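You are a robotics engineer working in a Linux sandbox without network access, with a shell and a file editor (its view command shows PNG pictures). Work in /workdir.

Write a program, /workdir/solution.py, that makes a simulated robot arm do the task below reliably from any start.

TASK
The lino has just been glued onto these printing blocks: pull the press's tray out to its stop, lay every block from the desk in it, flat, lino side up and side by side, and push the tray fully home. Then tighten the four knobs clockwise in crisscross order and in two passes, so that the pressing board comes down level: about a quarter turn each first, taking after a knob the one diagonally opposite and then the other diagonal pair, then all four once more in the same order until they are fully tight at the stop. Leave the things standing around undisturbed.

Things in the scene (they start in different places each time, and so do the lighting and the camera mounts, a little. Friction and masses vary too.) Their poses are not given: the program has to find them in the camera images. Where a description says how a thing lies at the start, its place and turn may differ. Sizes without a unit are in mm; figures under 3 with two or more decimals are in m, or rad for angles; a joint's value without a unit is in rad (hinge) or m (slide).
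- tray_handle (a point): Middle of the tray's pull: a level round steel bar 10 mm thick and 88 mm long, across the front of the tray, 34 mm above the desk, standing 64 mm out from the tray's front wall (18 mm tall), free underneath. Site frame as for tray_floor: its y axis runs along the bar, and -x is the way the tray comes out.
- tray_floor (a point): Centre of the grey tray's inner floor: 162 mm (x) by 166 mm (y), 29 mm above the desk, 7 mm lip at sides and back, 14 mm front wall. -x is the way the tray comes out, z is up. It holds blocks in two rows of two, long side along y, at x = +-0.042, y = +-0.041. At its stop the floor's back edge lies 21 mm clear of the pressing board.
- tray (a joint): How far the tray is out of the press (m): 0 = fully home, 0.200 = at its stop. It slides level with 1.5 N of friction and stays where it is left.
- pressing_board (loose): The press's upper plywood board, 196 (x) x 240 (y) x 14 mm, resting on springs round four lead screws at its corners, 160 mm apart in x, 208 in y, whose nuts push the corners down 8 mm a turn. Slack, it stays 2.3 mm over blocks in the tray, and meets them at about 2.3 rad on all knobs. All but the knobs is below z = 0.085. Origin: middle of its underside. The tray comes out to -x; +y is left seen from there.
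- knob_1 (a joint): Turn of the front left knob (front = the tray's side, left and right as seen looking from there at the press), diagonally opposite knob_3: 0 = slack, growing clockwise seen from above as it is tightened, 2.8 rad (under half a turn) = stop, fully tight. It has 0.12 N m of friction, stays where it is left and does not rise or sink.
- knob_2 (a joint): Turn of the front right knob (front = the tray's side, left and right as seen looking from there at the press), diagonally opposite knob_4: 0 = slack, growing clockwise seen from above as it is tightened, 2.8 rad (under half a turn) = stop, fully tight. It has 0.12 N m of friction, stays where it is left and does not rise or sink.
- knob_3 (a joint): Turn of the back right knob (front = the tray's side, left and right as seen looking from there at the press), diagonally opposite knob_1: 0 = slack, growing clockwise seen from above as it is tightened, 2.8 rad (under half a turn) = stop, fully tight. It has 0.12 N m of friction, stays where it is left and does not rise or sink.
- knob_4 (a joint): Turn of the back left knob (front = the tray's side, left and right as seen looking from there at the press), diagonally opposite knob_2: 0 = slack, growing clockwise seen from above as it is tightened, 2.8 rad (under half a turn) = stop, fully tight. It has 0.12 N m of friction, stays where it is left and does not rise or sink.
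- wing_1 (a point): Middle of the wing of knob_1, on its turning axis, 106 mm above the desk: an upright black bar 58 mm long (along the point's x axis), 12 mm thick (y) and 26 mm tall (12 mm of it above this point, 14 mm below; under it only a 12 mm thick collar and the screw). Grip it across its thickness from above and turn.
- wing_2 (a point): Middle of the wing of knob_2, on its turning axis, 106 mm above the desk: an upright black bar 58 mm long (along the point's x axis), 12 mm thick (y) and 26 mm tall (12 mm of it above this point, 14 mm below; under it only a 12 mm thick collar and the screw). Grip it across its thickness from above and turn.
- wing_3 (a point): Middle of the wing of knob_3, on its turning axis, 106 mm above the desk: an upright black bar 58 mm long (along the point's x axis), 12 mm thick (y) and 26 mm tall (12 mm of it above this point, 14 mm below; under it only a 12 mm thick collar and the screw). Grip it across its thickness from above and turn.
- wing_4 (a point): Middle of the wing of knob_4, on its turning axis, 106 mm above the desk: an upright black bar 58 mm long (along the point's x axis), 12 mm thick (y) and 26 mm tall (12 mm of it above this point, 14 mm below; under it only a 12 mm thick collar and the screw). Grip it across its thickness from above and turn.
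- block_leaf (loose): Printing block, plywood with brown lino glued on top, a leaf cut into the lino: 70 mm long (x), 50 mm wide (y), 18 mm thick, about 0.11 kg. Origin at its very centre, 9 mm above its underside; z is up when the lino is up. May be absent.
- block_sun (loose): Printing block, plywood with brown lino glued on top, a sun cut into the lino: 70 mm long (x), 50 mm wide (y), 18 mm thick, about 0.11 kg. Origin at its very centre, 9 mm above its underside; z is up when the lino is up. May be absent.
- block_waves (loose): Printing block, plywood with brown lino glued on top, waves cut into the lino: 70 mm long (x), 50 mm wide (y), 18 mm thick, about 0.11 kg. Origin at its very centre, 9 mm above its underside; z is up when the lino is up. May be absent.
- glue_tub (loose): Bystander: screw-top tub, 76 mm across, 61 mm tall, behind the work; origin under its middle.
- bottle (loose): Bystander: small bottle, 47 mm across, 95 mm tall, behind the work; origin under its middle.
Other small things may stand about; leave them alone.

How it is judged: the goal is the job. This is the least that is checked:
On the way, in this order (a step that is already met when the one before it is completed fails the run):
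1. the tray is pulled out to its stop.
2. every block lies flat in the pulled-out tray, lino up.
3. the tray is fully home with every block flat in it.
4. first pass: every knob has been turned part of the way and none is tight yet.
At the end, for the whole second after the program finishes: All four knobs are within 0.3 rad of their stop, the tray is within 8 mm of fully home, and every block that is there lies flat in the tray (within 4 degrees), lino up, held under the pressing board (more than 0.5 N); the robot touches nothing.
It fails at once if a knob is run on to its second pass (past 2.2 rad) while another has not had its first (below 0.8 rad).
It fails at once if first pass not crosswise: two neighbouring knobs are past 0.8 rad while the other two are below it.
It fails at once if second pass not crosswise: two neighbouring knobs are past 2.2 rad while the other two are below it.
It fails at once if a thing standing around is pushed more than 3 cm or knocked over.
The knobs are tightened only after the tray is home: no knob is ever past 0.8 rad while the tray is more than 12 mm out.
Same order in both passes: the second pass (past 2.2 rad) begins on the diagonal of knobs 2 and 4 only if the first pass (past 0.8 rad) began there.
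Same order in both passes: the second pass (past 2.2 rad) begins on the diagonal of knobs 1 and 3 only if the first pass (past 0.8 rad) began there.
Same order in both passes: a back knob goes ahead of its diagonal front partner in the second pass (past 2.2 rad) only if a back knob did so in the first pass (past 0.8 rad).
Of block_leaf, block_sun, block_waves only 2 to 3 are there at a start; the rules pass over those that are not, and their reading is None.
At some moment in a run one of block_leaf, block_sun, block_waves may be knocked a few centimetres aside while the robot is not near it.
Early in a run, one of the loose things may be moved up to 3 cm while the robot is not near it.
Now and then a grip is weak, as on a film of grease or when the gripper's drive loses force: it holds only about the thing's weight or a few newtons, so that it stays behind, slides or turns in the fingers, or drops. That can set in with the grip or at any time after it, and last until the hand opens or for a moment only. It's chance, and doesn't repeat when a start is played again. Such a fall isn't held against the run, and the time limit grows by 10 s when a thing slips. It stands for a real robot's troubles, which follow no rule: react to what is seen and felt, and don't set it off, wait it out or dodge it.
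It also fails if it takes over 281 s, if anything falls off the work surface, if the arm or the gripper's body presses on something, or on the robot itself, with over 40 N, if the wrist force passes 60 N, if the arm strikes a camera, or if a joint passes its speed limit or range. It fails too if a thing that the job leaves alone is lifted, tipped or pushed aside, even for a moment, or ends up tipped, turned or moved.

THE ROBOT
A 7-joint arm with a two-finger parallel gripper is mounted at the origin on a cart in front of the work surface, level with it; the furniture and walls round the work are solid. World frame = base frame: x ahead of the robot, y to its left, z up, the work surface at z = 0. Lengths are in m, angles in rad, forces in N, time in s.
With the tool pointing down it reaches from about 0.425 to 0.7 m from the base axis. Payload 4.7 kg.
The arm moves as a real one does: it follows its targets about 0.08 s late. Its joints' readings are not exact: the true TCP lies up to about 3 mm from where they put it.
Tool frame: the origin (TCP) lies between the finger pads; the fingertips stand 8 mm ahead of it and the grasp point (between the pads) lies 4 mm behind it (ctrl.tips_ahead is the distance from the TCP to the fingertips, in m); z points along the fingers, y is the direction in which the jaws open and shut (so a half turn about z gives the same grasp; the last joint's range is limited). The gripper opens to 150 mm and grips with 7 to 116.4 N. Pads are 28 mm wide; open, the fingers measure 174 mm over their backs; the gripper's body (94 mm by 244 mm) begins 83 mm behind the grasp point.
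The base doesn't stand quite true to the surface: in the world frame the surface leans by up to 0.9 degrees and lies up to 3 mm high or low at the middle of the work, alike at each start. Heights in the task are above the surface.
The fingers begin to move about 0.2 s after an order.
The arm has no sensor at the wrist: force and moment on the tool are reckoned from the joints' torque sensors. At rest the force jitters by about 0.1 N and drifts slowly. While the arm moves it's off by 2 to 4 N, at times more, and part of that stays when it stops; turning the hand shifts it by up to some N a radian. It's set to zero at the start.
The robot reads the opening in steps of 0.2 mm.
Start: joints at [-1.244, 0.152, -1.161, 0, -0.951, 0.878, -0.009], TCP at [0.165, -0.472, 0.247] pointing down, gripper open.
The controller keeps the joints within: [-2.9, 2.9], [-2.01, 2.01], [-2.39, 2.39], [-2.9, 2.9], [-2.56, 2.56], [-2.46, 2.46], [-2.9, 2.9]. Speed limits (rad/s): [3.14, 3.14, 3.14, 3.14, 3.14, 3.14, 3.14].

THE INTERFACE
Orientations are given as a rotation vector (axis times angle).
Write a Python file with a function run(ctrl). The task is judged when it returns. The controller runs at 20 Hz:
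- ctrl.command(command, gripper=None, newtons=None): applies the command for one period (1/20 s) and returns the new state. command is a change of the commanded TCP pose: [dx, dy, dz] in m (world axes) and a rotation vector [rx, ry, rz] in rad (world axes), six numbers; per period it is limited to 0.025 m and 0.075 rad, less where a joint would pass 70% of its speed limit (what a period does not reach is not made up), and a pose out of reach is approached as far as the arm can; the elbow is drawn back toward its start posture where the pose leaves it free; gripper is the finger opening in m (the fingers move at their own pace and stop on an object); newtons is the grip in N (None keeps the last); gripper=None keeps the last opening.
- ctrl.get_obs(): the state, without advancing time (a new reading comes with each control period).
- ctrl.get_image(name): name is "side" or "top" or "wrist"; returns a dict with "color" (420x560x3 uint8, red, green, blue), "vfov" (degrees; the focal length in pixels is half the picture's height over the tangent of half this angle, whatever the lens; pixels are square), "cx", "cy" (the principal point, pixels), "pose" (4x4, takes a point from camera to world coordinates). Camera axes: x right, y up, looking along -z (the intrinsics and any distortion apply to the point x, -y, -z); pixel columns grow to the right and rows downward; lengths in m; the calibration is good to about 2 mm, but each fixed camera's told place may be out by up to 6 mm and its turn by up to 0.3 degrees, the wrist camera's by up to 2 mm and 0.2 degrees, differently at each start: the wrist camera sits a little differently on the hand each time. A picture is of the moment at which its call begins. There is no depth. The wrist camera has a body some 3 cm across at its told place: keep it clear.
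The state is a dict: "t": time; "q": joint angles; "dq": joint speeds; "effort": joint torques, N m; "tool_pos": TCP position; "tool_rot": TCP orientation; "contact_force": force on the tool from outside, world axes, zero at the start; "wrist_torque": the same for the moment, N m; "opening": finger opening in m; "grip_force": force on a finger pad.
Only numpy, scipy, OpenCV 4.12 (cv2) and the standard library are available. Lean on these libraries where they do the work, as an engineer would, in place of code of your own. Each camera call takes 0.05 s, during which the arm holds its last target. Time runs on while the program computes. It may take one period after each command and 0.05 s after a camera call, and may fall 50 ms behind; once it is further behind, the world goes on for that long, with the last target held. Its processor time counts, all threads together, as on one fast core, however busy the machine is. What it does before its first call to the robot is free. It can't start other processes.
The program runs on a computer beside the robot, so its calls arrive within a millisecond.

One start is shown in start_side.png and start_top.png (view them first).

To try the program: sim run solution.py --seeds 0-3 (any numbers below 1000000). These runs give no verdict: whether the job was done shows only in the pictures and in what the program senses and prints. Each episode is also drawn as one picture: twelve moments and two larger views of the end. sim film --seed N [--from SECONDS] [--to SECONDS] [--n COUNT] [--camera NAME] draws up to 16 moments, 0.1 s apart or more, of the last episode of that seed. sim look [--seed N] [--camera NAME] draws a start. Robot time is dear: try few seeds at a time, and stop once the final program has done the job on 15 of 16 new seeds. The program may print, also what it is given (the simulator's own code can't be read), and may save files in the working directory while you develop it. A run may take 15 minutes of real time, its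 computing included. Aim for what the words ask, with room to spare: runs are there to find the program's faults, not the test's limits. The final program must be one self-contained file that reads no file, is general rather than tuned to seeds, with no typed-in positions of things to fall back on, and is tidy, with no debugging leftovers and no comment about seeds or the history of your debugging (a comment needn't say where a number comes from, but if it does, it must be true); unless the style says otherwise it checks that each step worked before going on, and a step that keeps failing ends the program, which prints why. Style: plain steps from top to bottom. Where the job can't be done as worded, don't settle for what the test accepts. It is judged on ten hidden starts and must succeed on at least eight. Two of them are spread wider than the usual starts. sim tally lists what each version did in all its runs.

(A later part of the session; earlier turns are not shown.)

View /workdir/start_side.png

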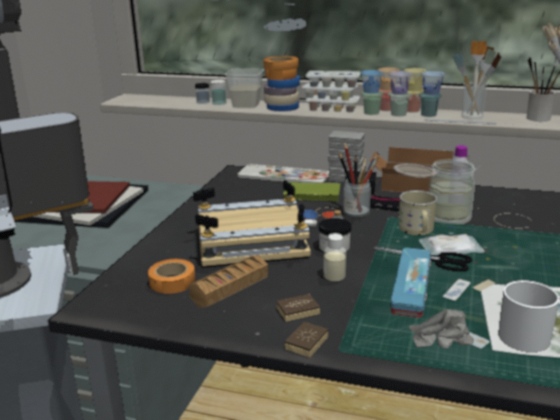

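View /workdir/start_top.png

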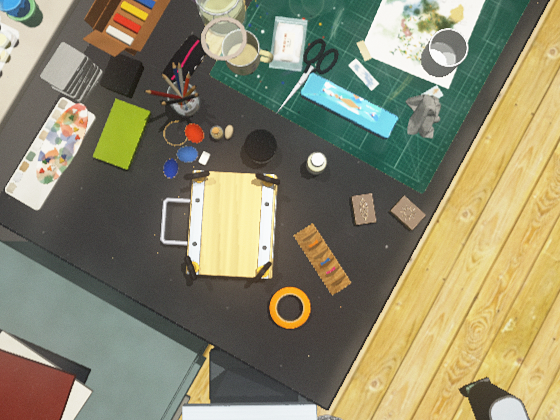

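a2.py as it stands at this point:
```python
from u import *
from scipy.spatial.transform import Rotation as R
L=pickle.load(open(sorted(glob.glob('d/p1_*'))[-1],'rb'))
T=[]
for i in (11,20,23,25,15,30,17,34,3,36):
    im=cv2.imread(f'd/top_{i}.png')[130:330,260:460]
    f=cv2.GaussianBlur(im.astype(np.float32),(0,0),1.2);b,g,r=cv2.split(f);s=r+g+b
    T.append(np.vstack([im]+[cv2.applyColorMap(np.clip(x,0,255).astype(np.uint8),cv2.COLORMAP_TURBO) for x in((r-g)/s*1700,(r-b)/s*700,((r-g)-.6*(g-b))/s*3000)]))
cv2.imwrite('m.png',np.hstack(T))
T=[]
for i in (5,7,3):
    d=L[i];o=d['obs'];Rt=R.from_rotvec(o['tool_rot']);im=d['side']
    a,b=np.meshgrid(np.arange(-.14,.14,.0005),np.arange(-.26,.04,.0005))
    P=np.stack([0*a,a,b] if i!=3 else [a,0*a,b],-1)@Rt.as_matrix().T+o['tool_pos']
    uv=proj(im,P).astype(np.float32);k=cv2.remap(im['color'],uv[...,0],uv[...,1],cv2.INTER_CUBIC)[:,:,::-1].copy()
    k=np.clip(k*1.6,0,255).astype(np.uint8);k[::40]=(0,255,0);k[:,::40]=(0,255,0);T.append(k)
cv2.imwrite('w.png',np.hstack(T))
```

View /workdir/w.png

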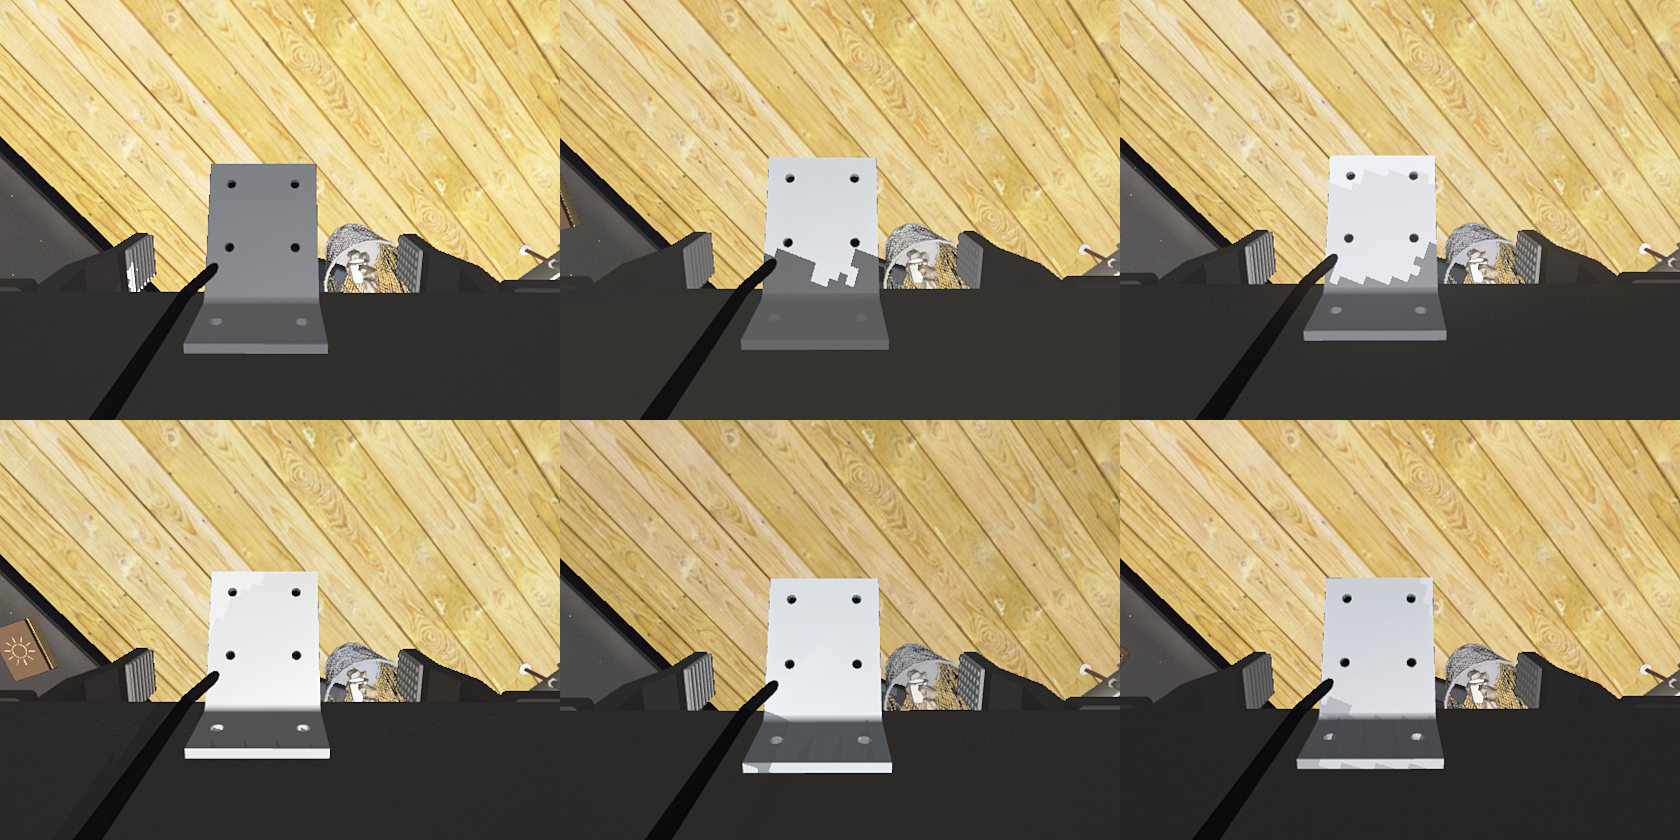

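```bash
cd /workdir; cat > solution.py <<'E'
"""Load lino blocks into a screw press and tighten its four knobs crosswise in two passes.

Poses are 4x4 matrices whose z axis points up.  The hand's frame has its origin at the TCP,
x toward the wrist camera and y along the jaws.  The press's frame lies on the desk under the
middle of the board; the tray comes out to -x.  A block's frame is in the middle of its lino.
"""
from itertools import product

import cv2
import numpy as np
from scipy.optimize import least_squares
from scipy.spatial.transform import Rotation

# The press, in its own frame.
BOARD_HALF = (0.098, 0.120)
BOARD_TOP = 0.064
BOLTS = np.array([[x, y, 0.069] for x in (-0.080, 0.080) for y in (-0.050, 0.050)])
KNOBS = {1: (-0.080, 0.104), 2: (-0.080, -0.104), 3: (0.080, -0.104), 4: (0.080, 0.104)}
KNOB_ORDER = (1, 3, 2, 4)
KNOB_STOP = 2.8
QUARTER_TURN = 1.5
WING_HALF = (0.029, 0.006)
WING_Z = 0.106
HANDLE_X, HANDLE_Z = -0.148, 0.034
TRAY_HALF = (0.081, 0.083)
TRAY_FLOOR = 0.029
TRAY_STOP = 0.200

# The blocks, and their places on the tray's floor for two and for three of them.
BLOCK_HALF = (0.035, 0.025)
BLOCK_THICK = 0.018
SLOTS = {2: [(0.037, 0.0), (-0.037, 0.0)],
         3: [(0.038, 0.041), (0.038, -0.041), (-0.036, 0.0)]}

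# The hand.
PERIOD = 0.05
TOOL_IN_HAND = Rotation.from_euler("y", np.pi)
TIPS = 0.008
TRAVEL_Z = 0.155
REACH = (0.42, 0.70)
WRIST_RANGE = 2.5
GRIP = 45.0
TRIES = 4


class Failed(Exception):
    """A step that cannot be completed."""


# ---------------------------------------------------------------- geometry

def pose(x=0.0, y=0.0, z=0.0, yaw=0.0, roll=0.0, pitch=0.0):
    matrix = np.eye(4)
    matrix[:3, :3] = Rotation.from_euler("XYZ", [roll, pitch, yaw]).as_matrix()
    matrix[:3, 3] = x, y, z
    return matrix


def numbers(frame):
    """The six arguments of pose() that give this frame."""
    roll, pitch, yaw = Rotation.from_matrix(frame[:3, :3]).as_euler("XYZ")
    return np.array([*frame[:3, 3], yaw, roll, pitch])


def to_world(frame, points):
    return np.asarray(points) @ frame[:3, :3].T + frame[:3, 3]


def to_local(frame, points):
    return (np.asarray(points) - frame[:3, 3]) @ frame[:3, :3]


def at_height(frame, z):
    return pose(z=z - frame[2, 3]) @ frame


def apart(a, b):
    """Level distance between two frames."""
    return np.linalg.norm(a[:2, 3] - b[:2, 3])


def wrap(angle, span=2 * np.pi):
    return (angle + span / 2) % span - span / 2


def wrist_turn(hand):
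    """How far the hand is turned from the middle of the last joint's range."""
    return numbers(hand)[3] - np.arctan2(hand[1, 3], hand[0, 3])


def outside(x, y, half):
    """Distance from a centred rectangle; negative inside it."""
    return np.maximum(np.abs(x) - half[0], np.abs(y) - half[1])


def corners(half, z=0.0):
    return np.array([[i * half[0], j * half[1], z] for i, j in ((1, 1), (-1, 1), (-1, -1), (1, -1))])


def grid(half, step):
    """Points covering a centred rectangle, as an array [along x, along y, 3]."""
    x, y = np.meshgrid(*(np.arange(-round(h / step), round(h / step) + 1) * step for h in half),
                       indexing="ij")
    return np.dstack([x, y, np.zeros_like(x)])


# ---------------------------------------------------------------- seeing

class View:
    """One picture with its camera's geometry; `shift` corrects the camera's told place."""

    def __init__(self, ctrl, name, shift=(0.0, 0.0, 0.0)):
        image = ctrl.get_image(name)
        self.color = image["color"].astype(np.float32)
        self.pose = pose(*shift) @ image["pose"]
        self.centre = np.array([image["cx"], image["cy"]])
        self.focal = len(self.color) / 2 / np.tan(np.radians(image["vfov"]) / 2)
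        self.clear = np.ones(self.color.shape[:2], np.float32)
        if name == "wrist":     # the hand and a bracket on it hide the rest
            self.clear[222:] = 0
            self.clear[147:, 190:330] = 0

    def pixels(self, points):
        local = to_local(self.pose, points)
        return self.centre + self.focal * local[..., :2] * (1, -1) / -local[..., 2:]

    def sample(self, points):
        """Colours at a 2-D array of world points, and which of the points are in sight."""
        pixels = self.pixels(points).astype(np.float32)
        color = cv2.remap(self.color, pixels, None, cv2.INTER_LINEAR, borderMode=cv2.BORDER_REPLICATE)
        return color, cv2.remap(self.clear, pixels, None, cv2.INTER_LINEAR) > 0.99

    def slide_to(self, point, z):
        """The point at height z on the line of sight through `point`."""
        eye = self.pose[:3, 3]
        return eye + (point - eye) * (z - eye[2]) / (point[2] - eye[2])


def matches(feature, points, shape, size, yaws, least, spacing):
    """Places where `shape` shows in a map of `feature` over `points`, best first.

    `shape(x, y)` gives the distance from the outline and the pixels that count.
    Returns (point, yaw) pairs, the yaw relative to the map.
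    """
    step = np.linalg.norm(points[1, 0] - points[0, 0])
    patch = grid((size, size), step)
    scores = []
    for yaw in yaws:
        distance, counts = shape(*to_local(pose(yaw=yaw), patch)[..., :2].transpose(2, 0, 1))
        template = np.clip(0.5 - distance / step, 0, 1)
        counts = counts.astype(np.float32)
        template = ((template - template[counts > 0].mean()) * counts).astype(np.float32)
        total, squares = (cv2.filter2D(f, -1, counts) for f in (feature, feature ** 2))
        spread = np.maximum(squares - total ** 2 / counts.sum(), 0) + 0.002 * counts.sum()
        scores.append(cv2.filter2D(feature, -1, template) / np.sqrt(spread) / np.linalg.norm(template))
    score, best = np.max(scores, axis=0), np.argmax(scores, axis=0)
    found = []
    while score.max() > least:
        peak = np.unravel_index(score.argmax(), score.shape)
        found.append((points[peak], yaws[best[peak]]))
        score[np.linalg.norm(points - points[peak], axis=2) < spacing] = 0
    return found


def disc(radius, rim):
    return lambda x, y: (np.hypot(x, y) - radius, np.hypot(x, y) < radius + rim)


def handle_outline(x, y):
    """Distance from the tray's U-shaped pull, whose bar lies along x = 0."""
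    return np.abs(outside(x - 0.05, y, (0.05, 0.048))) - 0.005


def brightness(color):
    return color.mean(axis=-1) / 255


def lino_likeness(color):
    """About 1 on the lino's dull reddish brown, about 0 on grey, yellow and orange."""
    red, green, blue = cv2.split(cv2.GaussianBlur(color, (0, 0), 0.8))
    total = red + green + blue + 10
    orange = cv2.dilate(((red - blue) / total > 0.26).astype(np.uint8), np.ones((3, 3)))
    yellow = green - blue > 1.7 * (red - green) + 4
    return np.clip((red - green) / total / 0.07, 0, 1.5) * (orange == 0) * ~yellow


def work_area(z, step):
    """Points at height z over everything the arm can reach in front of it."""
    return grid((0.27, 0.58), step) + (0.58, 0, z)


def spot_press(top):
    """Rough frame of the press: a bright board with a pull on one side."""
    def board(x, y):
        return outside(x, y, BOARD_HALF), outside(x, y, BOARD_HALF) < 0.025

    def press(x, y):
        distance, counts = board(x, y)
        pull = np.where(x < 0, handle_outline(x - HANDLE_X, y), 1)
        return np.minimum(distance, pull), counts | (pull < 0.02)

    points = work_area(BOARD_TOP, 0.008)
    found = matches(brightness(top.sample(points)[0]), points, board, 0.19,
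                    np.radians(np.arange(0, 180, 6)), 0.6, 0.3)
    if not found:
        raise Failed("the press is not to be seen")
    point, yaw = found[0]
    points = grid((0.22, 0.22), 0.002) + point
    yaws = yaw + np.radians([turn + half for turn in range(-5, 6) for half in (0, 180)])
    point, yaw = matches(brightness(top.sample(points)[0]), points, press, 0.2, yaws, 0.4, 1.0)[0]
    return pose(point[0], point[1], 0, wrap(yaw))


def spot_bolts(view, press):
    """Pixels of the bolt heads on the board's steel strips, by their index in BOLTS."""
    found = {}
    for index, bolt in enumerate(BOLTS):
        points = to_world(press, grid((0.024, 0.024), 0.0004) + bolt)
        color, seen = view.sample(points)
        darkness = -np.log(brightness(color) + 0.05)
        heads = matches(darkness, points, disc(0.005, 0.003), 0.009, [0.0], 0.6, 0.05)
        if heads and view.sample(grid((0.006, 0.006), 0.003) + heads[0][0])[1].all():
            found[index] = view.pixels(heads[0][0])
    return found


def spot_tray(view, press):
    """How far the tray is out, from where its pull is."""
    points = to_world(press, grid((0.19, 0.075), 0.001) + (HANDLE_X - TRAY_STOP / 2, 0, HANDLE_Z))

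    def pull(x, y):
        return handle_outline(x, y), (np.abs(handle_outline(x, y)) < 0.008) & (x < 0.03)

    steel = np.log(view.sample(points)[0].min(axis=2) + 10)
    for point, _ in matches(steel, points, pull, 0.065, [0.0], 0.45, 0.02):
        x, y, _ = to_local(press, point)
        if abs(y) < 0.008 and -0.01 < HANDLE_X - x < TRAY_STOP + 0.01:
            return HANDLE_X - x
    return None


def spot_wing(view, press, knob):
    """Direction of a knob's wing in the press's frame: the one whose outline is darkest."""
    hub = press @ pose(*KNOBS[knob], WING_Z)
    box = np.vstack([corners((0.027, 0.0055), z) for z in (-0.011, 0.009)])
    size, scale = 161, 0.0005 * view.focal / np.linalg.norm(view.pose[:3, 3] - hub[:3, 3])
    origin = view.pixels(hub[:3, 3]) - scale * (size // 2)
    crop = cv2.warpAffine(view.color, np.c_[np.eye(2) * scale, origin], (size, size),
                          flags=cv2.INTER_LINEAR | cv2.WARP_INVERSE_MAP)
    light = np.log(crop.max(axis=2) + 10)

    def contrast(yaw):
        outline = (view.pixels(to_world(hub @ pose(yaw=yaw), box)) - origin) / scale
        inner = cv2.fillConvexPoly(np.zeros((size, size), np.uint8),
                                   cv2.convexHull(np.rint(outline).astype(np.int32)), 1)
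        rim = cv2.dilate(inner, np.ones((11, 11))) - inner
        return 0.5 * light[rim > 0].mean() - light[inner > 0].mean()

    return max(np.radians(np.arange(0, 180, 1.5)), key=contrast)


def spot_blocks(view, points):
    """Rough frames of the blocks whose lino shows in a level map over `points`."""
    def block(x, y):
        return outside(x, y, BLOCK_HALF), outside(x, y, BLOCK_HALF) < 0.007

    color, seen = view.sample(points)
    lino = (lino_likeness(color) * seen).astype(np.float32)
    found = matches(lino, points, block, 0.054, np.radians(np.arange(0, 180, 5)), 0.62, 0.045)
    return [pose(*point, yaw) for point, yaw in found]


def spot_bystanders(top):
    """(Frame of the top, radius) of whatever looks like the pale bottle or the dark-lidded tub."""
    found = []
    for radius, height, sign in ((0.0235, 0.095, 1), (0.038, 0.061, -1)):
        points = work_area(height - 0.01, 0.003)
        light = brightness(top.sample(points)[0])
        feature = light if sign > 0 else -np.log(np.minimum(light, 0.35) + 0.03)
        found += [(pose(point[0], point[1], height), radius) for point, _ in
                  matches(feature, points, disc(radius, 0.012), radius + 0.015, [0.0], 0.68, 0.05)]
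    return found


def spot_clutter(view, block):
    """Points of coloured or pale things on the desk round a block; the flat green mat is left out."""
    local = grid((0.08, 0.08), 0.002)
    points = to_world(block, local)
    color, seen = view.sample(points)
    light, a, b = cv2.split(cv2.cvtColor(color / 255, cv2.COLOR_RGB2Lab))
    things = ((np.hypot(a, b) > 12) & (a > -6)) | (light > np.percentile(light, 25) + 35)
    things &= seen & (outside(local[..., 0], local[..., 1], BLOCK_HALF) > 0.005)
    return points[cv2.morphologyEx(things.astype(np.uint8), cv2.MORPH_OPEN, np.ones((3, 3))) > 0]


def fit_block(views, block, firmness):
    """Fit a block's frame to its lino's edges; None if they do not fit.

    `firmness` weighs the given height and tilt against the pictures.
    """
    ends = corners(BLOCK_HALF)
    shares = np.linspace(0.12, 0.88, 12)[:, None]
    rim = np.vstack([a + shares * (b - a) for a, b in zip(ends, np.roll(ends, -1, axis=0))])
    normals = np.repeat([[0, 1, 0], [-1, 0, 0], [0, -1, 0], [1, 0, 0]], len(shares), axis=0)
    start = fitted = numbers(block)
    for search in (0.005, 0.003, 0.002):
        offsets = np.arange(-search, search, 0.0002)
        edges = []
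        for view in views:
            lines = to_world(pose(*fitted), rim[:, None] + normals[:, None] * offsets[:, None])
            color, seen = view.sample(lines)
            color = np.log(cv2.GaussianBlur(color, (9, 1), 2) + 20)
            change = np.linalg.norm(np.gradient(color, axis=1), axis=2)
            strong = change >= 0.6 * change.max(axis=1, keepdims=True)
            innermost = (strong & (change >= cv2.dilate(change, np.ones((1, 7))))).argmax(axis=1)
            edges.append((view.pose[:3, 3], lines[np.arange(len(rim)), innermost], seen.all(axis=1)))

        def misfit(values):
            frame, errors = pose(*values), []
            for eye, points, seen in edges:
                eye, points = to_local(frame, eye), to_local(frame, points)
                on_lino = eye + (points - eye) * (eye[2] / (eye[2] - points[:, 2:]))
                errors.append(((on_lino - rim) * normals).sum(axis=1)[seen])
            prior = firmness * (values - start)[[2, 4, 5]] * (1, 0.05, 0.05)
            return np.concatenate(errors + [prior])

        fit = least_squares(misfit, fitted, loss="soft_l1", f_scale=0.0004, x_scale=(1, 1, 1, 30, 30, 30))
        fitted = fit.x
    agreeing = np.sum(np.abs(fit.fun[:-3]) < 0.0012) / (len(views) * len(rim))
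    return pose(*fitted) if agreeing > 0.55 else None


# ---------------------------------------------------------------- moving

class Arm:
    """Keeps track of the commanded pose and moves it smoothly."""

    def __init__(self, ctrl):
        self.ctrl = ctrl
        self.opening, self.newtons = None, None
        self.camera_error = np.zeros(3)
        for _ in range(30):
            self.state = ctrl.command(np.zeros(6))
        self.target = self.hand()
        self.camera = to_local(self.target, ctrl.get_image("wrist")["pose"][:3, 3])

    def hand(self):
        frame = pose(*self.state["tool_pos"])
        frame[:3, :3] = (Rotation.from_rotvec(self.state["tool_rot"]) * TOOL_IN_HAND).as_matrix()
        return frame

    def force(self):
        return np.array(self.state["contact_force"])

    def step(self, target):
        turn = Rotation.from_matrix(target[:3, :3] @ self.target[:3, :3].T).as_rotvec()
        self.state = self.ctrl.command(np.r_[target[:3, 3] - self.target[:3, 3], turn],
                                       gripper=self.opening, newtons=self.newtons)
        self.target = target

    def wait(self, seconds):
        for _ in range(round(seconds / PERIOD)):
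            self.step(self.target)

    def path(self, waypoints, speed, turn_rate):
        """Targets, one a period, through the waypoints with rounded starts, corners and ends."""
        knots = np.array([numbers(frame) for frame in (self.target, *waypoints)])
        legs = np.diff(knots, axis=0)
        seconds = np.maximum(np.linalg.norm(legs[:, :3], axis=1) / speed,
                             np.linalg.norm(legs[:, 3:], axis=1) / turn_rate)
        times = np.r_[0, np.cumsum(seconds + 1e-3)]
        window = np.hanning(11 if speed > 0.05 else 5)[1:-1]
        clock = np.arange(2 - len(window), times[-1] / PERIOD + len(window)) * PERIOD
        columns = [np.convolve(np.interp(clock, times, column), window / window.sum(), "valid")
                   for column in knots.T]
        return [pose(*values) for values in zip(*columns)]

    def move(self, *waypoints, speed=0.3, turn_rate=1.3, limit=25.0, until=None):
        """Follow the waypoints; False if a push of `limit` newtons or `until` cut the move short."""
        rest = self.force()
        for target in self.path(waypoints, speed, turn_rate):
            self.step(target)
            if np.linalg.norm(self.force() - rest) > limit:
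                self.move_back()
                return False
            if until and until():
                return False
        return True

    def move_back(self):
        """Take the load off by drawing the target back to where the hand is."""
        goal = numbers(self.target)
        goal[:4] = numbers(self.hand())[:4]
        for values in np.linspace(numbers(self.target), goal, 4)[1:]:
            self.step(pose(*values))

    def settle(self, tolerance=0.001):
        for _ in range(24):
            self.step(self.target)
            if (np.linalg.norm(self.state["tool_pos"] - self.target[:3, 3]) < tolerance
                    and np.abs(self.state["dq"]).max() < 0.02):
                return

    def rise(self):
        if self.target[2, 3] < TRAVEL_Z - 0.002:
            self.move(at_height(self.target, TRAVEL_Z), speed=0.2, limit=40.0)

    def travel(self, goal):
        """Go to a pose by way of the height that clears everything on the desk."""
        self.rise()
        if not self.move(at_height(goal, max(goal[2, 3], TRAVEL_Z))):
            raise Failed("the hand ran into something on its way")
        return goal[2, 3] >= TRAVEL_Z or self.move(goal, speed=0.2, limit=15.0)

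    def lower(self, goal):
        """Bring the open hand down onto a pose from above; False if it met something first."""
        if not self.travel(pose(z=0.028) @ goal):
            return False
        self.settle()
        self.move(goal, speed=0.04, limit=9.0)
        self.wait(0.15)
        return self.hand()[2, 3] < goal[2, 3] + 0.005

    def jaws(self, opening):
        """Move the fingers and wait until they stand still."""
        self.opening, self.newtons = opening, GRIP
        self.wait(0.3)
        for _ in range(50):
            before = self.state["opening"]
            self.wait(0.1)
            if abs(self.state["opening"] - before) < 0.0003:
                return

    def holds(self, width):
        return abs(self.state["opening"] - width) < 0.004

    def grip(self, width):
        """Close on a thing of that width; True if it is there and gripped firmly."""
        self.jaws(0.0)
        return self.holds(width) and self.state["grip_force"] > 0.4 * GRIP

    def view(self):
        self.settle(0.01)
        return View(self.ctrl, "wrist", self.hand()[:3, :3] @ self.camera_error)

    def viewpoint(self, point, distance, yaw, aside=0.0, ahead=0.17):
        """The hand's pose that puts a point into the clear part of the wrist camera's picture."""
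        return pose(*point, yaw) @ pose(*(np.array([-ahead * distance, aside, distance]) - self.camera))

    def near_viewpoint(self, point, distance):
        """A viewpoint within reach that needs little turning of the hand."""
        azimuth = np.arctan2(point[1], point[0])
        options = [self.viewpoint(point, distance, azimuth + turn) for turn in np.linspace(-2, 2, 17)]

        def cost(hand):
            radius = np.linalg.norm(hand[:2, 3])
            return (abs(numbers(hand)[3] - numbers(self.target)[3])
                    + 100 * abs(radius - np.clip(radius, *REACH)))

        return min(options, key=cost)


def either_way(hand):
    """The two poses, half a turn apart, that give the same grasp."""
    return hand, hand @ pose(yaw=np.pi)


# ---------------------------------------------------------------- the scene

class Scene:
    """What is known about the press and the things round it."""

    def __init__(self, press, top_error, wings):
        self.press, self.top_error, self.wings = press, top_error, wings
        self.tray_out = 0.0
        self.bystanders = []

    def tray(self):
        return self.press @ pose(-self.tray_out, 0, TRAY_FLOOR)

    def lino_height(self, point):
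        """Height of the lino of a block lying flat at this place."""
        x, y, _ = to_local(self.press, point)
        floor = (BOARD_TOP if outside(x, y, BOARD_HALF) < 0 else
                 TRAY_FLOOR if outside(x + self.tray_out, y, TRAY_HALF) < 0 else 0.0)
        return to_world(self.press, (x, y, floor + BLOCK_THICK))[2]

    def laid_flat(self, view, block):
        """A block spotted in a view, moved along the line of sight onto what lies under it."""
        point = view.slide_to(block[:3, 3], self.lino_height(block[:3, 3]))
        return pose(*point, numbers(block)[3], *numbers(self.press)[4:])

    def in_tray(self, block):
        """Whether the block is wholly on the tray's floor, and so lies flat."""
        x, y, _ = to_local(self.tray(), to_world(block, corners(BLOCK_HALF))).T
        return outside(x, y, TRAY_HALF).max() < 0

    def obstacles(self, blocks=()):
        """Points on the tops of everything the hand has to keep clear of."""
        def top(frame, half):
            x, y = np.meshgrid(*(np.linspace(-h, h, 2 + int(h / 0.004)) for h in half))
            return to_world(frame, np.c_[x.ravel(), y.ravel(), np.zeros(x.size)])

        tray, (hx, hy) = self.tray(), TRAY_HALF
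        parts = [top(self.press @ pose(z=BOARD_TOP), BOARD_HALF),
                 top(tray @ pose(-hx - 0.002, 0, 0.014), (0.002, hy)),
                 top(tray @ pose(hx + 0.002, 0, 0.007), (0.002, hy))]
        parts += [top(tray @ pose(0, side * (hy + 0.002), 0.007), (hx, 0.002)) for side in (-1, 1)]
        parts += [top(self.press @ pose(*KNOBS[knob], WING_Z + 0.012, yaw), (0.031, 0.009))
                  for knob, yaw in self.wings.items()]
        parts += [top(block, BLOCK_HALF) for block in blocks]
        for frame, radius in self.bystanders:
            points = grid((radius + 0.005,) * 2, 0.004).reshape(-1, 3)
            parts.append(to_world(frame, points[np.linalg.norm(points, axis=1) < radius + 0.005]))
        return np.vstack(parts)


def columns(tops, near):
    """Fill in the space under those of the points that are close to a frame."""
    tops = tops[np.linalg.norm(tops[:, :2] - near[:2, 3], axis=1) < 0.17]
    points = np.vstack([tops - (0, 0, drop) for drop in np.arange(0, 0.12, 0.015)])
    return points[points[:, 2] > near[2, 3] - 0.03]


def room(hand, width, points):
    """Least sideways gap between the points and the hand with its jaws `width` apart."""
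    x, y, z = to_local(hand, points).T
    y, jaw = np.abs(y), width / 2
    parts = [(0.0, jaw + 0.006, (0.014, 0.006), -TIPS - 0.001),   # centre, half size, underside
             (0.0, jaw + 0.011, (0.016, 0.011), 0.028),           # bend of the fingers
             (0.0, jaw + 0.023, (0.028, 0.025), 0.080),           # their carriages
             (0.0, 0.0, (0.037, 0.126), 0.083),                   # body
             (0.045, 0.0, (0.025, 0.025), 0.080)]                 # bracket
    return min(outside(x[z > under] - cx, y[z > under] - cy, half).min(initial=0.05)
               for cx, cy, half, under in parts)


def room_for_block(block, points):
    x, y, z = to_local(block, points).T
    above = z > -BLOCK_THICK - 0.008
    return outside(x[above], y[above], BLOCK_HALF).min(initial=0.05)


# ---------------------------------------------------------------- the press and its tray

def find_press(arm):
    """Spot the press from above, then measure it by its bolts with the wrist camera.

    Pictures with the hand turned different ways also show how far that camera's told place is out.
    """
    top = View(arm.ctrl, "top")
    rough = spot_press(top)
    middle = to_world(rough, BOLTS.mean(axis=0))
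    yaw = wrap(numbers(rough)[3] + np.pi / 2, np.pi)
    sightings = []
    for turn, aside, ahead in ((-np.pi / 2, 0.115, 0.08), (0, 0, 0.18), (np.pi / 2, 0.115, 0.08)):
        arm.travel(arm.viewpoint(middle, 0.33, yaw + turn, aside, ahead))
        view = arm.view()
        sightings += [(view, arm.hand()[:3, :2], BOLTS[index], pixel)
                      for index, pixel in spot_bolts(view, rough).items()]

    def misfit(values):
        press, error = pose(*values[:6]), values[6:]
        pixels = [view.pixels(to_world(press, bolt) - axes @ error) - pixel
                  for view, axes, bolt, pixel in sightings]
        return np.concatenate(pixels + [values[4:6] / 0.02, error / 0.005])

    fit = least_squares(misfit, np.r_[numbers(rough), 0, 0], loss="soft_l1", f_scale=0.5, x_scale="jac")
    if np.sum(np.linalg.norm(fit.fun[:-4].reshape(-1, 2), axis=1) < 1.5) < 6:
        raise Failed("the bolts of the press are not to be seen")
    press = pose(*fit.x[:6])
    arm.camera_error[:2] = fit.x[6:]
    wings = {knob: spot_wing(top, rough, knob) for knob in KNOBS}
    return Scene(press, to_world(press, BOLTS.mean(axis=0)) - middle, wings)


def look_at_tray(arm, scene):
    """Measure how far the tray is out; returns the picture, which shows the whole of its travel."""
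    yaw = wrap(numbers(scene.press)[3] + np.pi / 2, np.pi)
    point = to_world(scene.press, (-TRAY_STOP, 0, TRAY_FLOOR))
    for attempt in range(TRIES):
        arm.travel(arm.viewpoint(point, 0.47, yaw, aside=0.03 * attempt, ahead=0.19))
        view = arm.view()
        tray_out = spot_tray(view, scene.press)
        if tray_out is not None:
            scene.tray_out = tray_out
            return view
    raise Failed("the tray's pull is not to be seen")


def slide_tray(arm, scene, goal):
    """Take the tray by its pull to one end of its travel; True once it is seen to be there."""
    def hand_at(tray_out):
        return min(either_way(scene.press @ pose(HANDLE_X - tray_out, 0, HANDLE_Z - 0.002, np.pi / 2)),
                   key=lambda hand: abs(wrist_turn(hand)))

    way = 1 if goal > 0 else -1
    for _ in range(TRIES):
        arm.opening = 0.036
        if arm.lower(hand_at(scene.tray_out)) and arm.grip(0.010):
            if arm.move(hand_at(goal - way * 0.008), speed=0.1, limit=20.0):
                arm.move(hand_at(goal + way * 0.008), speed=0.012, limit=8.0)
        arm.jaws(0.030)
        look_at_tray(arm, scene)
        print(f"tray {scene.tray_out * 1000:.0f} mm out")
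        if abs(scene.tray_out - goal) < 0.004:
            return True
    return False


# ---------------------------------------------------------------- the blocks

def survey(arm, scene, tray_view):
    """All blocks in sight: those in the tray from the wrist's picture, the rest from above."""
    around_tray = grid((0.17, 0.17), 0.002) + to_world(scene.tray(), (0, 0, BLOCK_THICK))
    blocks = [scene.laid_flat(tray_view, block) for block in spot_blocks(tray_view, around_tray)]
    blocks = [fit_block([tray_view], block, 20.0) for block in blocks]
    blocks = [block for block in blocks if block is not None]
    top = View(arm.ctrl, "top", scene.top_error)
    for block in spot_blocks(top, work_area(BLOCK_THICK, 0.0025)):
        block = scene.laid_flat(top, block)
        if np.linalg.norm(block[:2, 3]) < 0.82 and all(apart(block, other) > 0.035 for other in blocks):
            blocks.append(block)
    scene.bystanders = spot_bystanders(top)
    return blocks


def measure_block(arm, scene, rough):
    """A block's frame from two wrist pictures, and the clutter round it; None if it is not there."""
    above = arm.near_viewpoint(rough[:3, 3], 0.34)
    views, spotted = [], []
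    for aside in (0.045, -0.045):
        arm.travel(above @ pose(y=aside))
        views.append(arm.view())
        found = spot_blocks(views[-1], grid((0.1, 0.1), 0.0015) + rough[:3, 3])
        if not found:
            return None
        rough = min(found, key=lambda block: apart(block, rough))
        spotted.append(rough[:3, 3])
    heights = rough[2, 3] + np.arange(-0.07, 0.07, 0.001)
    pairs = np.array([[view.slide_to(point, z) for view, point in zip(views, spotted)] for z in heights])
    point = pairs[np.linalg.norm(pairs[:, 0] - pairs[:, 1], axis=1).argmin()].mean(axis=0)
    block = fit_block(views, pose(*point, numbers(rough)[3]), 0.02)
    if block is None:
        return None
    if block[:3, 2] @ scene.press[:3, 2] > np.cos(np.radians(5)):
        block = pose(*numbers(block)[:4], *numbers(scene.press)[4:])
    clutter = np.vstack([spot_clutter(view, block) for view in views])
    x, y, _ = to_local(scene.press, clutter).T
    on_desk = (outside(x, y, BOARD_HALF) > 0.005) & (outside(x + scene.tray_out, y, TRAY_HALF) > 0.01)
    clutter[:, 2] = 0.04
    return block, clutter[on_desk]


def plan_move(arm, scene, block, clutter, neighbours, slots):
    """The grasp and slot that leave the hand the most room: (pick, place, width, gap), or None."""
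    obstacles = scene.obstacles(neighbours)
    at_block = columns(np.vstack([obstacles, clutter]), block)
    at_slots = [columns(obstacles, slot) for slot in slots]
    best, best_cost = None, np.inf
    for across, lean, depth, shift in product((1, 0), (0, -0.2, 0.2, -0.4, 0.4), (0.013, 0.009), (0, -0.008, 0.008)):
        width = 2 * BLOCK_HALF[across]
        awkward = 1.0 * (1 - across) + 5 * abs(lean) + 150 * (0.013 - depth) + 120 * abs(shift)
        grasp = (pose(yaw=(1 - across) * np.pi / 2) @ pose(shift, 0, 0.014 * abs(np.sin(lean)) / 2 - depth)
                 @ pose(pitch=lean) @ pose(z=TIPS))
        for hold in either_way(grasp):
            pick = block @ hold
            if awkward > best_cost or abs(wrist_turn(pick)) > WRIST_RANGE:
                continue
            gap = room(pick, width, at_block)
            for rank, (slot, points) in enumerate(zip(slots, at_slots)):
                for place in (end @ hold for end in either_way(slot)):
                    turning = abs(numbers(pick)[3] - numbers(arm.target)[3]) + abs(numbers(place)[3] - numbers(pick)[3])
                    cost = awkward + 600 * max(0.012 - gap, 0) + 0.1 * turning + 0.5 * rank
                    if (cost < best_cost and gap > 0.002 and abs(wrist_turn(place)) < WRIST_RANGE
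                            and room(place, width, points) > 0.004):
                        best, best_cost = (pick, place, width, gap), cost
    return best


def carrying_path(scene, block, pick, place):
    """Waypoints to above the slot: low, and between the knobs, so that a slip means a short fall."""
    start, end = numbers(pick), numbers(place)
    stops = [start[:2]]
    for x in (0.125, -0.125):
        if to_local(scene.press, pick[:3, 3])[0] > x + 0.02:
            stops.append(to_world(scene.press, (x, 0, 0))[:2])
    stops.append(end[:2])
    shares = np.cumsum(np.r_[0, np.linalg.norm(np.diff(stops, axis=0), axis=1) + 1e-6])
    shares /= shares[-1]
    obstacles, hold = scene.obstacles(), np.linalg.inv(pick) @ block
    low = max(scene.press[2, 3] + 0.095 if len(stops) > 2 else 0, start[2] + 0.03, end[2] + 0.04)
    for z in np.arange(low, max(low, TRAVEL_Z) + 0.01, 0.015):
        knots = np.array([[*stop, z, *(start + share * (end - start))[3:]] for stop, share in zip(stops, shares)])
        along = [pose(*values) for a, b in zip(knots, knots[1:]) for values in np.linspace(a, b, 10)]
        if all(min(room_for_block(hand @ hold, obstacles), room(hand, 0.07, obstacles)) > 0.012 for hand in along):
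            break
    return [pose(*values) for values in knots]


def move_block(arm, scene, block, pick, place, width, gap):
    """Pick a block up and lay it in its slot; returns what went wrong, if anything."""
    path = carrying_path(scene, block, pick, place)
    open_width = width + np.clip(gap, 0.006, 0.018)
    arm.opening = open_width
    if not (arm.lower(pick) and arm.grip(width)):
        arm.jaws(open_width)
        return "no firm grip on the block"

    def lost():
        return not arm.holds(width)

    if arm.move(path[0], speed=0.12, until=lost) and arm.move(*path[1:], speed=0.22, until=lost):
        if arm.move(pose(z=0.014) @ place, speed=0.1, limit=12.0, until=lost):
            arm.settle()
            arm.move(pose(z=-0.005) @ place, speed=0.015, limit=6.0, until=lost)
    if lost():
        return "the block slipped out of the fingers"
    arm.jaws(width + 0.007)
    arm.move(pose(z=0.025) @ arm.target, speed=0.08)
    return None


def load_tray(arm, scene, count):
    """Move blocks until all of them are seen to lie flat in the tray."""
    for attempt in range(count + 2 * TRIES):
        blocks = survey(arm, scene, look_at_tray(arm, scene))
        if scene.tray_out < TRAY_STOP - 0.006:
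            slide_tray(arm, scene, TRAY_STOP)
            continue
        loaded = [block for block in blocks if scene.in_tray(block)]
        loose = [block for block in blocks if not scene.in_tray(block)]
        print(f"{len(loaded)} of {count} blocks in the tray")
        if not loose:
            if len(loaded) >= count:
                return
            continue

        def slots_free_of(others):
            points = np.vstack([to_world(block, grid(BLOCK_HALF, 0.005)).reshape(-1, 3) for block in others]
                               + [np.empty((0, 3))])
            slots = [scene.tray() @ pose(x, y, BLOCK_THICK, np.pi / 2) for x, y in SLOTS[count]]
            return [slot for slot in slots if room_for_block(slot, points) > 0.004]

        # Nearest to the press first; a block in the tray is shifted only to make room.
        loose.sort(key=lambda block: apart(block, scene.press))
        for rough in loose + loaded[::-1]:
            others = [block for block in blocks if block is not rough]
            slots = [slot for slot in slots_free_of(others) if apart(slot, rough) > 0.006 or not scene.in_tray(rough)]
            measured = slots and measure_block(arm, scene, rough)
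            plan = measured and plan_move(arm, scene, *measured, others, slots)
            if plan:
                trouble = move_block(arm, scene, measured[0], *plan)
                if trouble:
                    print(trouble)
                break
    raise Failed("not every block could be laid in the tray")


# ---------------------------------------------------------------- the knobs

def look_at_wing(arm, scene, knob):
    arm.travel(arm.near_viewpoint(to_world(scene.press, (*KNOBS[knob], WING_Z)), 0.255))
    scene.wings[knob] = spot_wing(arm.view(), scene.press, knob)


def twist(arm, scene, knob, angle):
    """Grip a wing and turn it clockwise by `angle`; True if it came up against its stop."""
    grasp = scene.press @ pose(*KNOBS[knob], WING_Z - 0.001, scene.wings[knob])
    grasp = min(either_way(grasp), key=lambda hand: abs(wrist_turn(hand) - angle / 2))
    arm.opening, stopped = 0.040, False
    if arm.lower(grasp) and arm.grip(2 * WING_HALF[1]):
        rest_force, rest_torque = arm.force(), arm.state["wrist_torque"][2]
        give = np.zeros(3)
        for target in arm.path([arm.target @ pose(yaw=-angle)], 0.3, 0.7):
            push = arm.force() - rest_force
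            give += np.clip(5e-5 * (push - np.clip(push, -7, 7)), -0.001, 0.001)
            arm.step(pose(*give) @ target)
            stopped = arm.state["wrist_torque"][2] - rest_torque > 1.2
            if stopped or not arm.holds(2 * WING_HALF[1]):
                break
        arm.wait(0.1)
        arm.move_back()
    arm.jaws(0.036)
    return stopped


def tighten(arm, scene, knob, slack, goal):
    """Turn a knob to `goal`, counted from its wing's slack direction, until it is seen there."""
    def turned():
        return wrap(slack - scene.wings[knob] - KNOB_STOP / 2, np.pi) + KNOB_STOP / 2

    to_stop = goal == KNOB_STOP
    for _ in range(TRIES):
        stopped = twist(arm, scene, knob, min(goal - turned() + 0.25 * to_stop, 2.0))
        look_at_wing(arm, scene, knob)
        print(f"knob {knob} turned {turned():.2f} rad" + ", at its stop" * bool(stopped))
        if turned() > goal - (0.08 if to_stop and not stopped else 0.3):
            return
    raise Failed(f"knob {knob} does not turn to {goal:.1f} rad")


# ---------------------------------------------------------------- the job

def do_job(arm):
    top = View(arm.ctrl, "top")
    count = sum(np.linalg.norm(block[:2, 3]) < 0.82 for block in spot_blocks(top, work_area(BLOCK_THICK, 0.0025)))
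    count = int(np.clip(count, 2, 3))
    scene = find_press(arm)

    if not slide_tray(arm, scene, TRAY_STOP):
        raise Failed("the tray does not come out to its stop")
    load_tray(arm, scene, count)
    if not slide_tray(arm, scene, 0.0):
        raise Failed("the tray does not go home")

    slack = {}
    for knob in KNOB_ORDER:
        look_at_wing(arm, scene, knob)
        slack[knob] = scene.wings[knob]
        tighten(arm, scene, knob, slack[knob], QUARTER_TURN)
    for knob in KNOB_ORDER:
        tighten(arm, scene, knob, slack[knob], KNOB_STOP)


def run(ctrl):
    arm = Arm(ctrl)
    try:
        do_job(arm)
        print("done")
    except Failed as reason:
        print("stopped:", reason)
    arm.rise()
E
cat > t1.py <<'E'
import pickle,glob,cv2,numpy as np,time,sys
import solution as S
base=pickle.load(open('d/p0.pkl','rb'))['top']
class C:
    def __init__(s,im): s.im=im
    def get_image(s,n): return s.im
T=[]
for i in range(1,37):
    c=cv2.imread(f'd/top_{i}.png');v=S.View(C(dict(base,color=c[:,:,::-1])),'top')
    t0=time.process_time();p=S.spot_press(v);t1=time.process_time()
    B=[b for b in S.spot_blocks(v,S.work_area(.018,.0025))];t2=time.process_time()
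    Y=S.spot_bystanders(v);t3=time.process_time()
    W={k:S.spot_wing(v,p,k) for k in S.KNOBS}
    print(i,np.round(S.numbers(p)[:4],3),len(B),len(Y),np.round(np.degrees(list(W.values()))),np.round([t1-t0,t2-t1,t3-t2,time.process_time()-t3],2))
    def poly(F,h,z,col): cv2.polylines(c,[np.rint(v.pixels(S.to_world(F,S.corners(h,z)))).astype(np.int32)],True,col,1)
    poly(p,S.BOARD_HALF,.064,(0,0,255));poly(p@S.pose(-.148),(.003,.04),.034,(0,0,255))
    for b in B: poly(b,S.BLOCK_HALF,0,(0,255,0))
    for f,r in Y: poly(f,(r,r),0,(255,0,255))
    for k in W: poly(p@S.pose(*S.KNOBS[k],.106,W[k]),(.029,.0005),0,(255,255,0))
    T.append(c[90:320,130:450])
cv2.imwrite('m.png',np.vstack([np.hstack(T[i:i+6]) for i in range(0,36,6)]))
E
python3 t1.py
```

View /workdir/m.png

```text
1 [ 0.562  0.044  0.    -1.518] 4 4 [ 24. 124.  66. 158.] [2.25 4.46 0.14 0.09]
2 [ 0.548  0.022  0.    -1.658] 4 2 [  4. 119.  74. 153.] [1.97 4.4  0.14 0.1 ]
3 [ 0.542  0.014  0.    -1.553] 3 4 [ 21. 119.  69. 154.] [2.03 4.56 0.13 0.09]
4 [ 0.538  0.04   0.    -1.676] 2 2 [ 18. 110.  66. 159.] [2.01 4.74 0.12 0.08]
5 [ 0.554  0.04   0.    -1.641] 3 2 [ 12. 112.  86. 164.] [1.86 4.67 0.13 0.09]
6 [ 0.564  0.032  0.    -1.641] 2 2 [ 15. 128.  56. 160.] [2.1  4.75 0.14 0.09]
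7 [ 0.566  0.004  0.    -1.536] 3 3 [ 22. 120.  90. 171.] [2.18 4.58 0.15 0.09]
8 [ 0.564  0.07   0.    -1.641] 3 3 [ 20. 122.  64. 162.] [2.12 4.84 0.15 0.09]
9 [ 0.534  0.056  0.    -1.484] 4 2 [ 20. 123.  72. 164.] [3.1  6.42 0.18 0.11]
10 [ 0.568  0.038  0.    -1.641] 5 3 [  7. 110.  76. 144.] [2.61 5.5  0.15 0.09]
11 [ 0.516  0.034  0.    -1.728] 4 4 [ 16. 112.  56. 147.] [2.45 6.47 0.23 0.22]
12 [ 0.576  0.036  0.    -1.623] 3 3 [  7. 128.  68. 166.] [2.45 5.31 0.18 0.1 ]
13 [ 0.546  0.058  0.    -1.693] 3 2 [  4. 123.  68. 160.] [2.38 5.16 0.16 0.1 ]
14 [ 0.54   0.024  0.    -1.484] 3 2 [ 29. 112.  78. 158.] [2.38 6.74 0.18 0.09]
15 [ 0.556  0.038  0.    -1.693] 3 2 [ 10. 117.  62. 158.] [2.33 5.06 0.16 0.1 ]
16 [ 0.558  0.018  0.    -1.623] 3 2 [ 12. 124.  78. 171.] [2.23 5.03 0.14 0.09]
17 [ 0.566  0.03   0.    -1.466] 2 4 [ 20. 119.  62. 150.] [2.26 4.84 0.17 0.1 ]
18 [ 0.544  0.03   0.    -1.693] 3 4 [ 24. 136.  69. 152.] [2.44 5.44 0.16 0.09]
19 [ 0.542  0.05   0.    -1.676] 3 2 [  7. 106.  80. 158.] [2.3  4.85 0.13 0.09]
20 [0.54  0.04  0.    1.571] 3 2 [ 78. 162.  20. 115.] [2.17 4.58 0.13 0.09]
21 [ 0.544  0.048  0.    -1.71 ] 4 3 [ 10. 123.  72. 142.] [2.12 4.97 0.14 0.08]
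22 [ 0.528  0.014  0.    -1.571] 3 5 [ 16. 114.  82. 166.] [2.03 4.8  0.18 0.1 ]
23 [ 0.566  0.034  0.    -1.623] 2 3 [ 20. 120.  72. 150.] [2.18 5.1  0.17 0.1 ]
24 [ 0.554  0.016  0.    -1.588] 3 2 [ 12. 117.  72. 150.] [2.24 4.74 0.16 0.09]
25 [ 0.546  0.024  0.    -1.641] 2 3 [ 21. 111.  62. 162.] [2.13 4.68 0.17 0.13]
26 [ 0.542  0.028  0.    -1.536] 2 2 [ 24. 110.  70. 148.] [2.15 4.53 0.14 0.09]
27 [ 0.574  0.038  0.    -1.641] 3 3 [177. 119.  78. 126.] [2.33 5.15 0.15 0.09]
28 [ 0.562  0.034  0.    -1.676] 3 2 [ 20. 117.  72. 148.] [1.95 4.48 0.14 0.09]
29 [ 0.516  0.026  0.    -1.658] 2 2 [ 24. 114.  76. 152.] [1.99 4.61 0.14 0.09]
30 [ 0.544  0.036  0.    -1.71 ] 3 2 [ 21. 119.  68. 168.] [2.18 4.69 0.14 0.09]
31 [ 0.556  0.022  0.    -1.571] 3 2 [ 12. 122.  68. 136.] [2.72 4.92 0.14 0.09]
32 [ 0.532  0.044  0.    -1.623] 2 2 [ 18. 120.  69. 154.] [1.9  4.66 0.13 0.09]
33 [ 0.534  0.004  0.    -1.571] 2 2 [ 24. 124.  80. 162.] [2.35 5.08 0.22 0.17]
34 [ 0.542  0.046  0.    -1.536] 4 3 [  4. 111.  66. 156.] [2.73 5.42 0.16 0.11]
35 [ 0.54   0.036  0.    -1.484] 4 2 [  7. 111.  66. 147.] [2.28 5.37 0.14 0.09]
36 [ 0.524  0.014  0.    -1.606] 4 2 [ 24. 122.  68. 156.] [2.3  5.18 0.2  0.12]
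```

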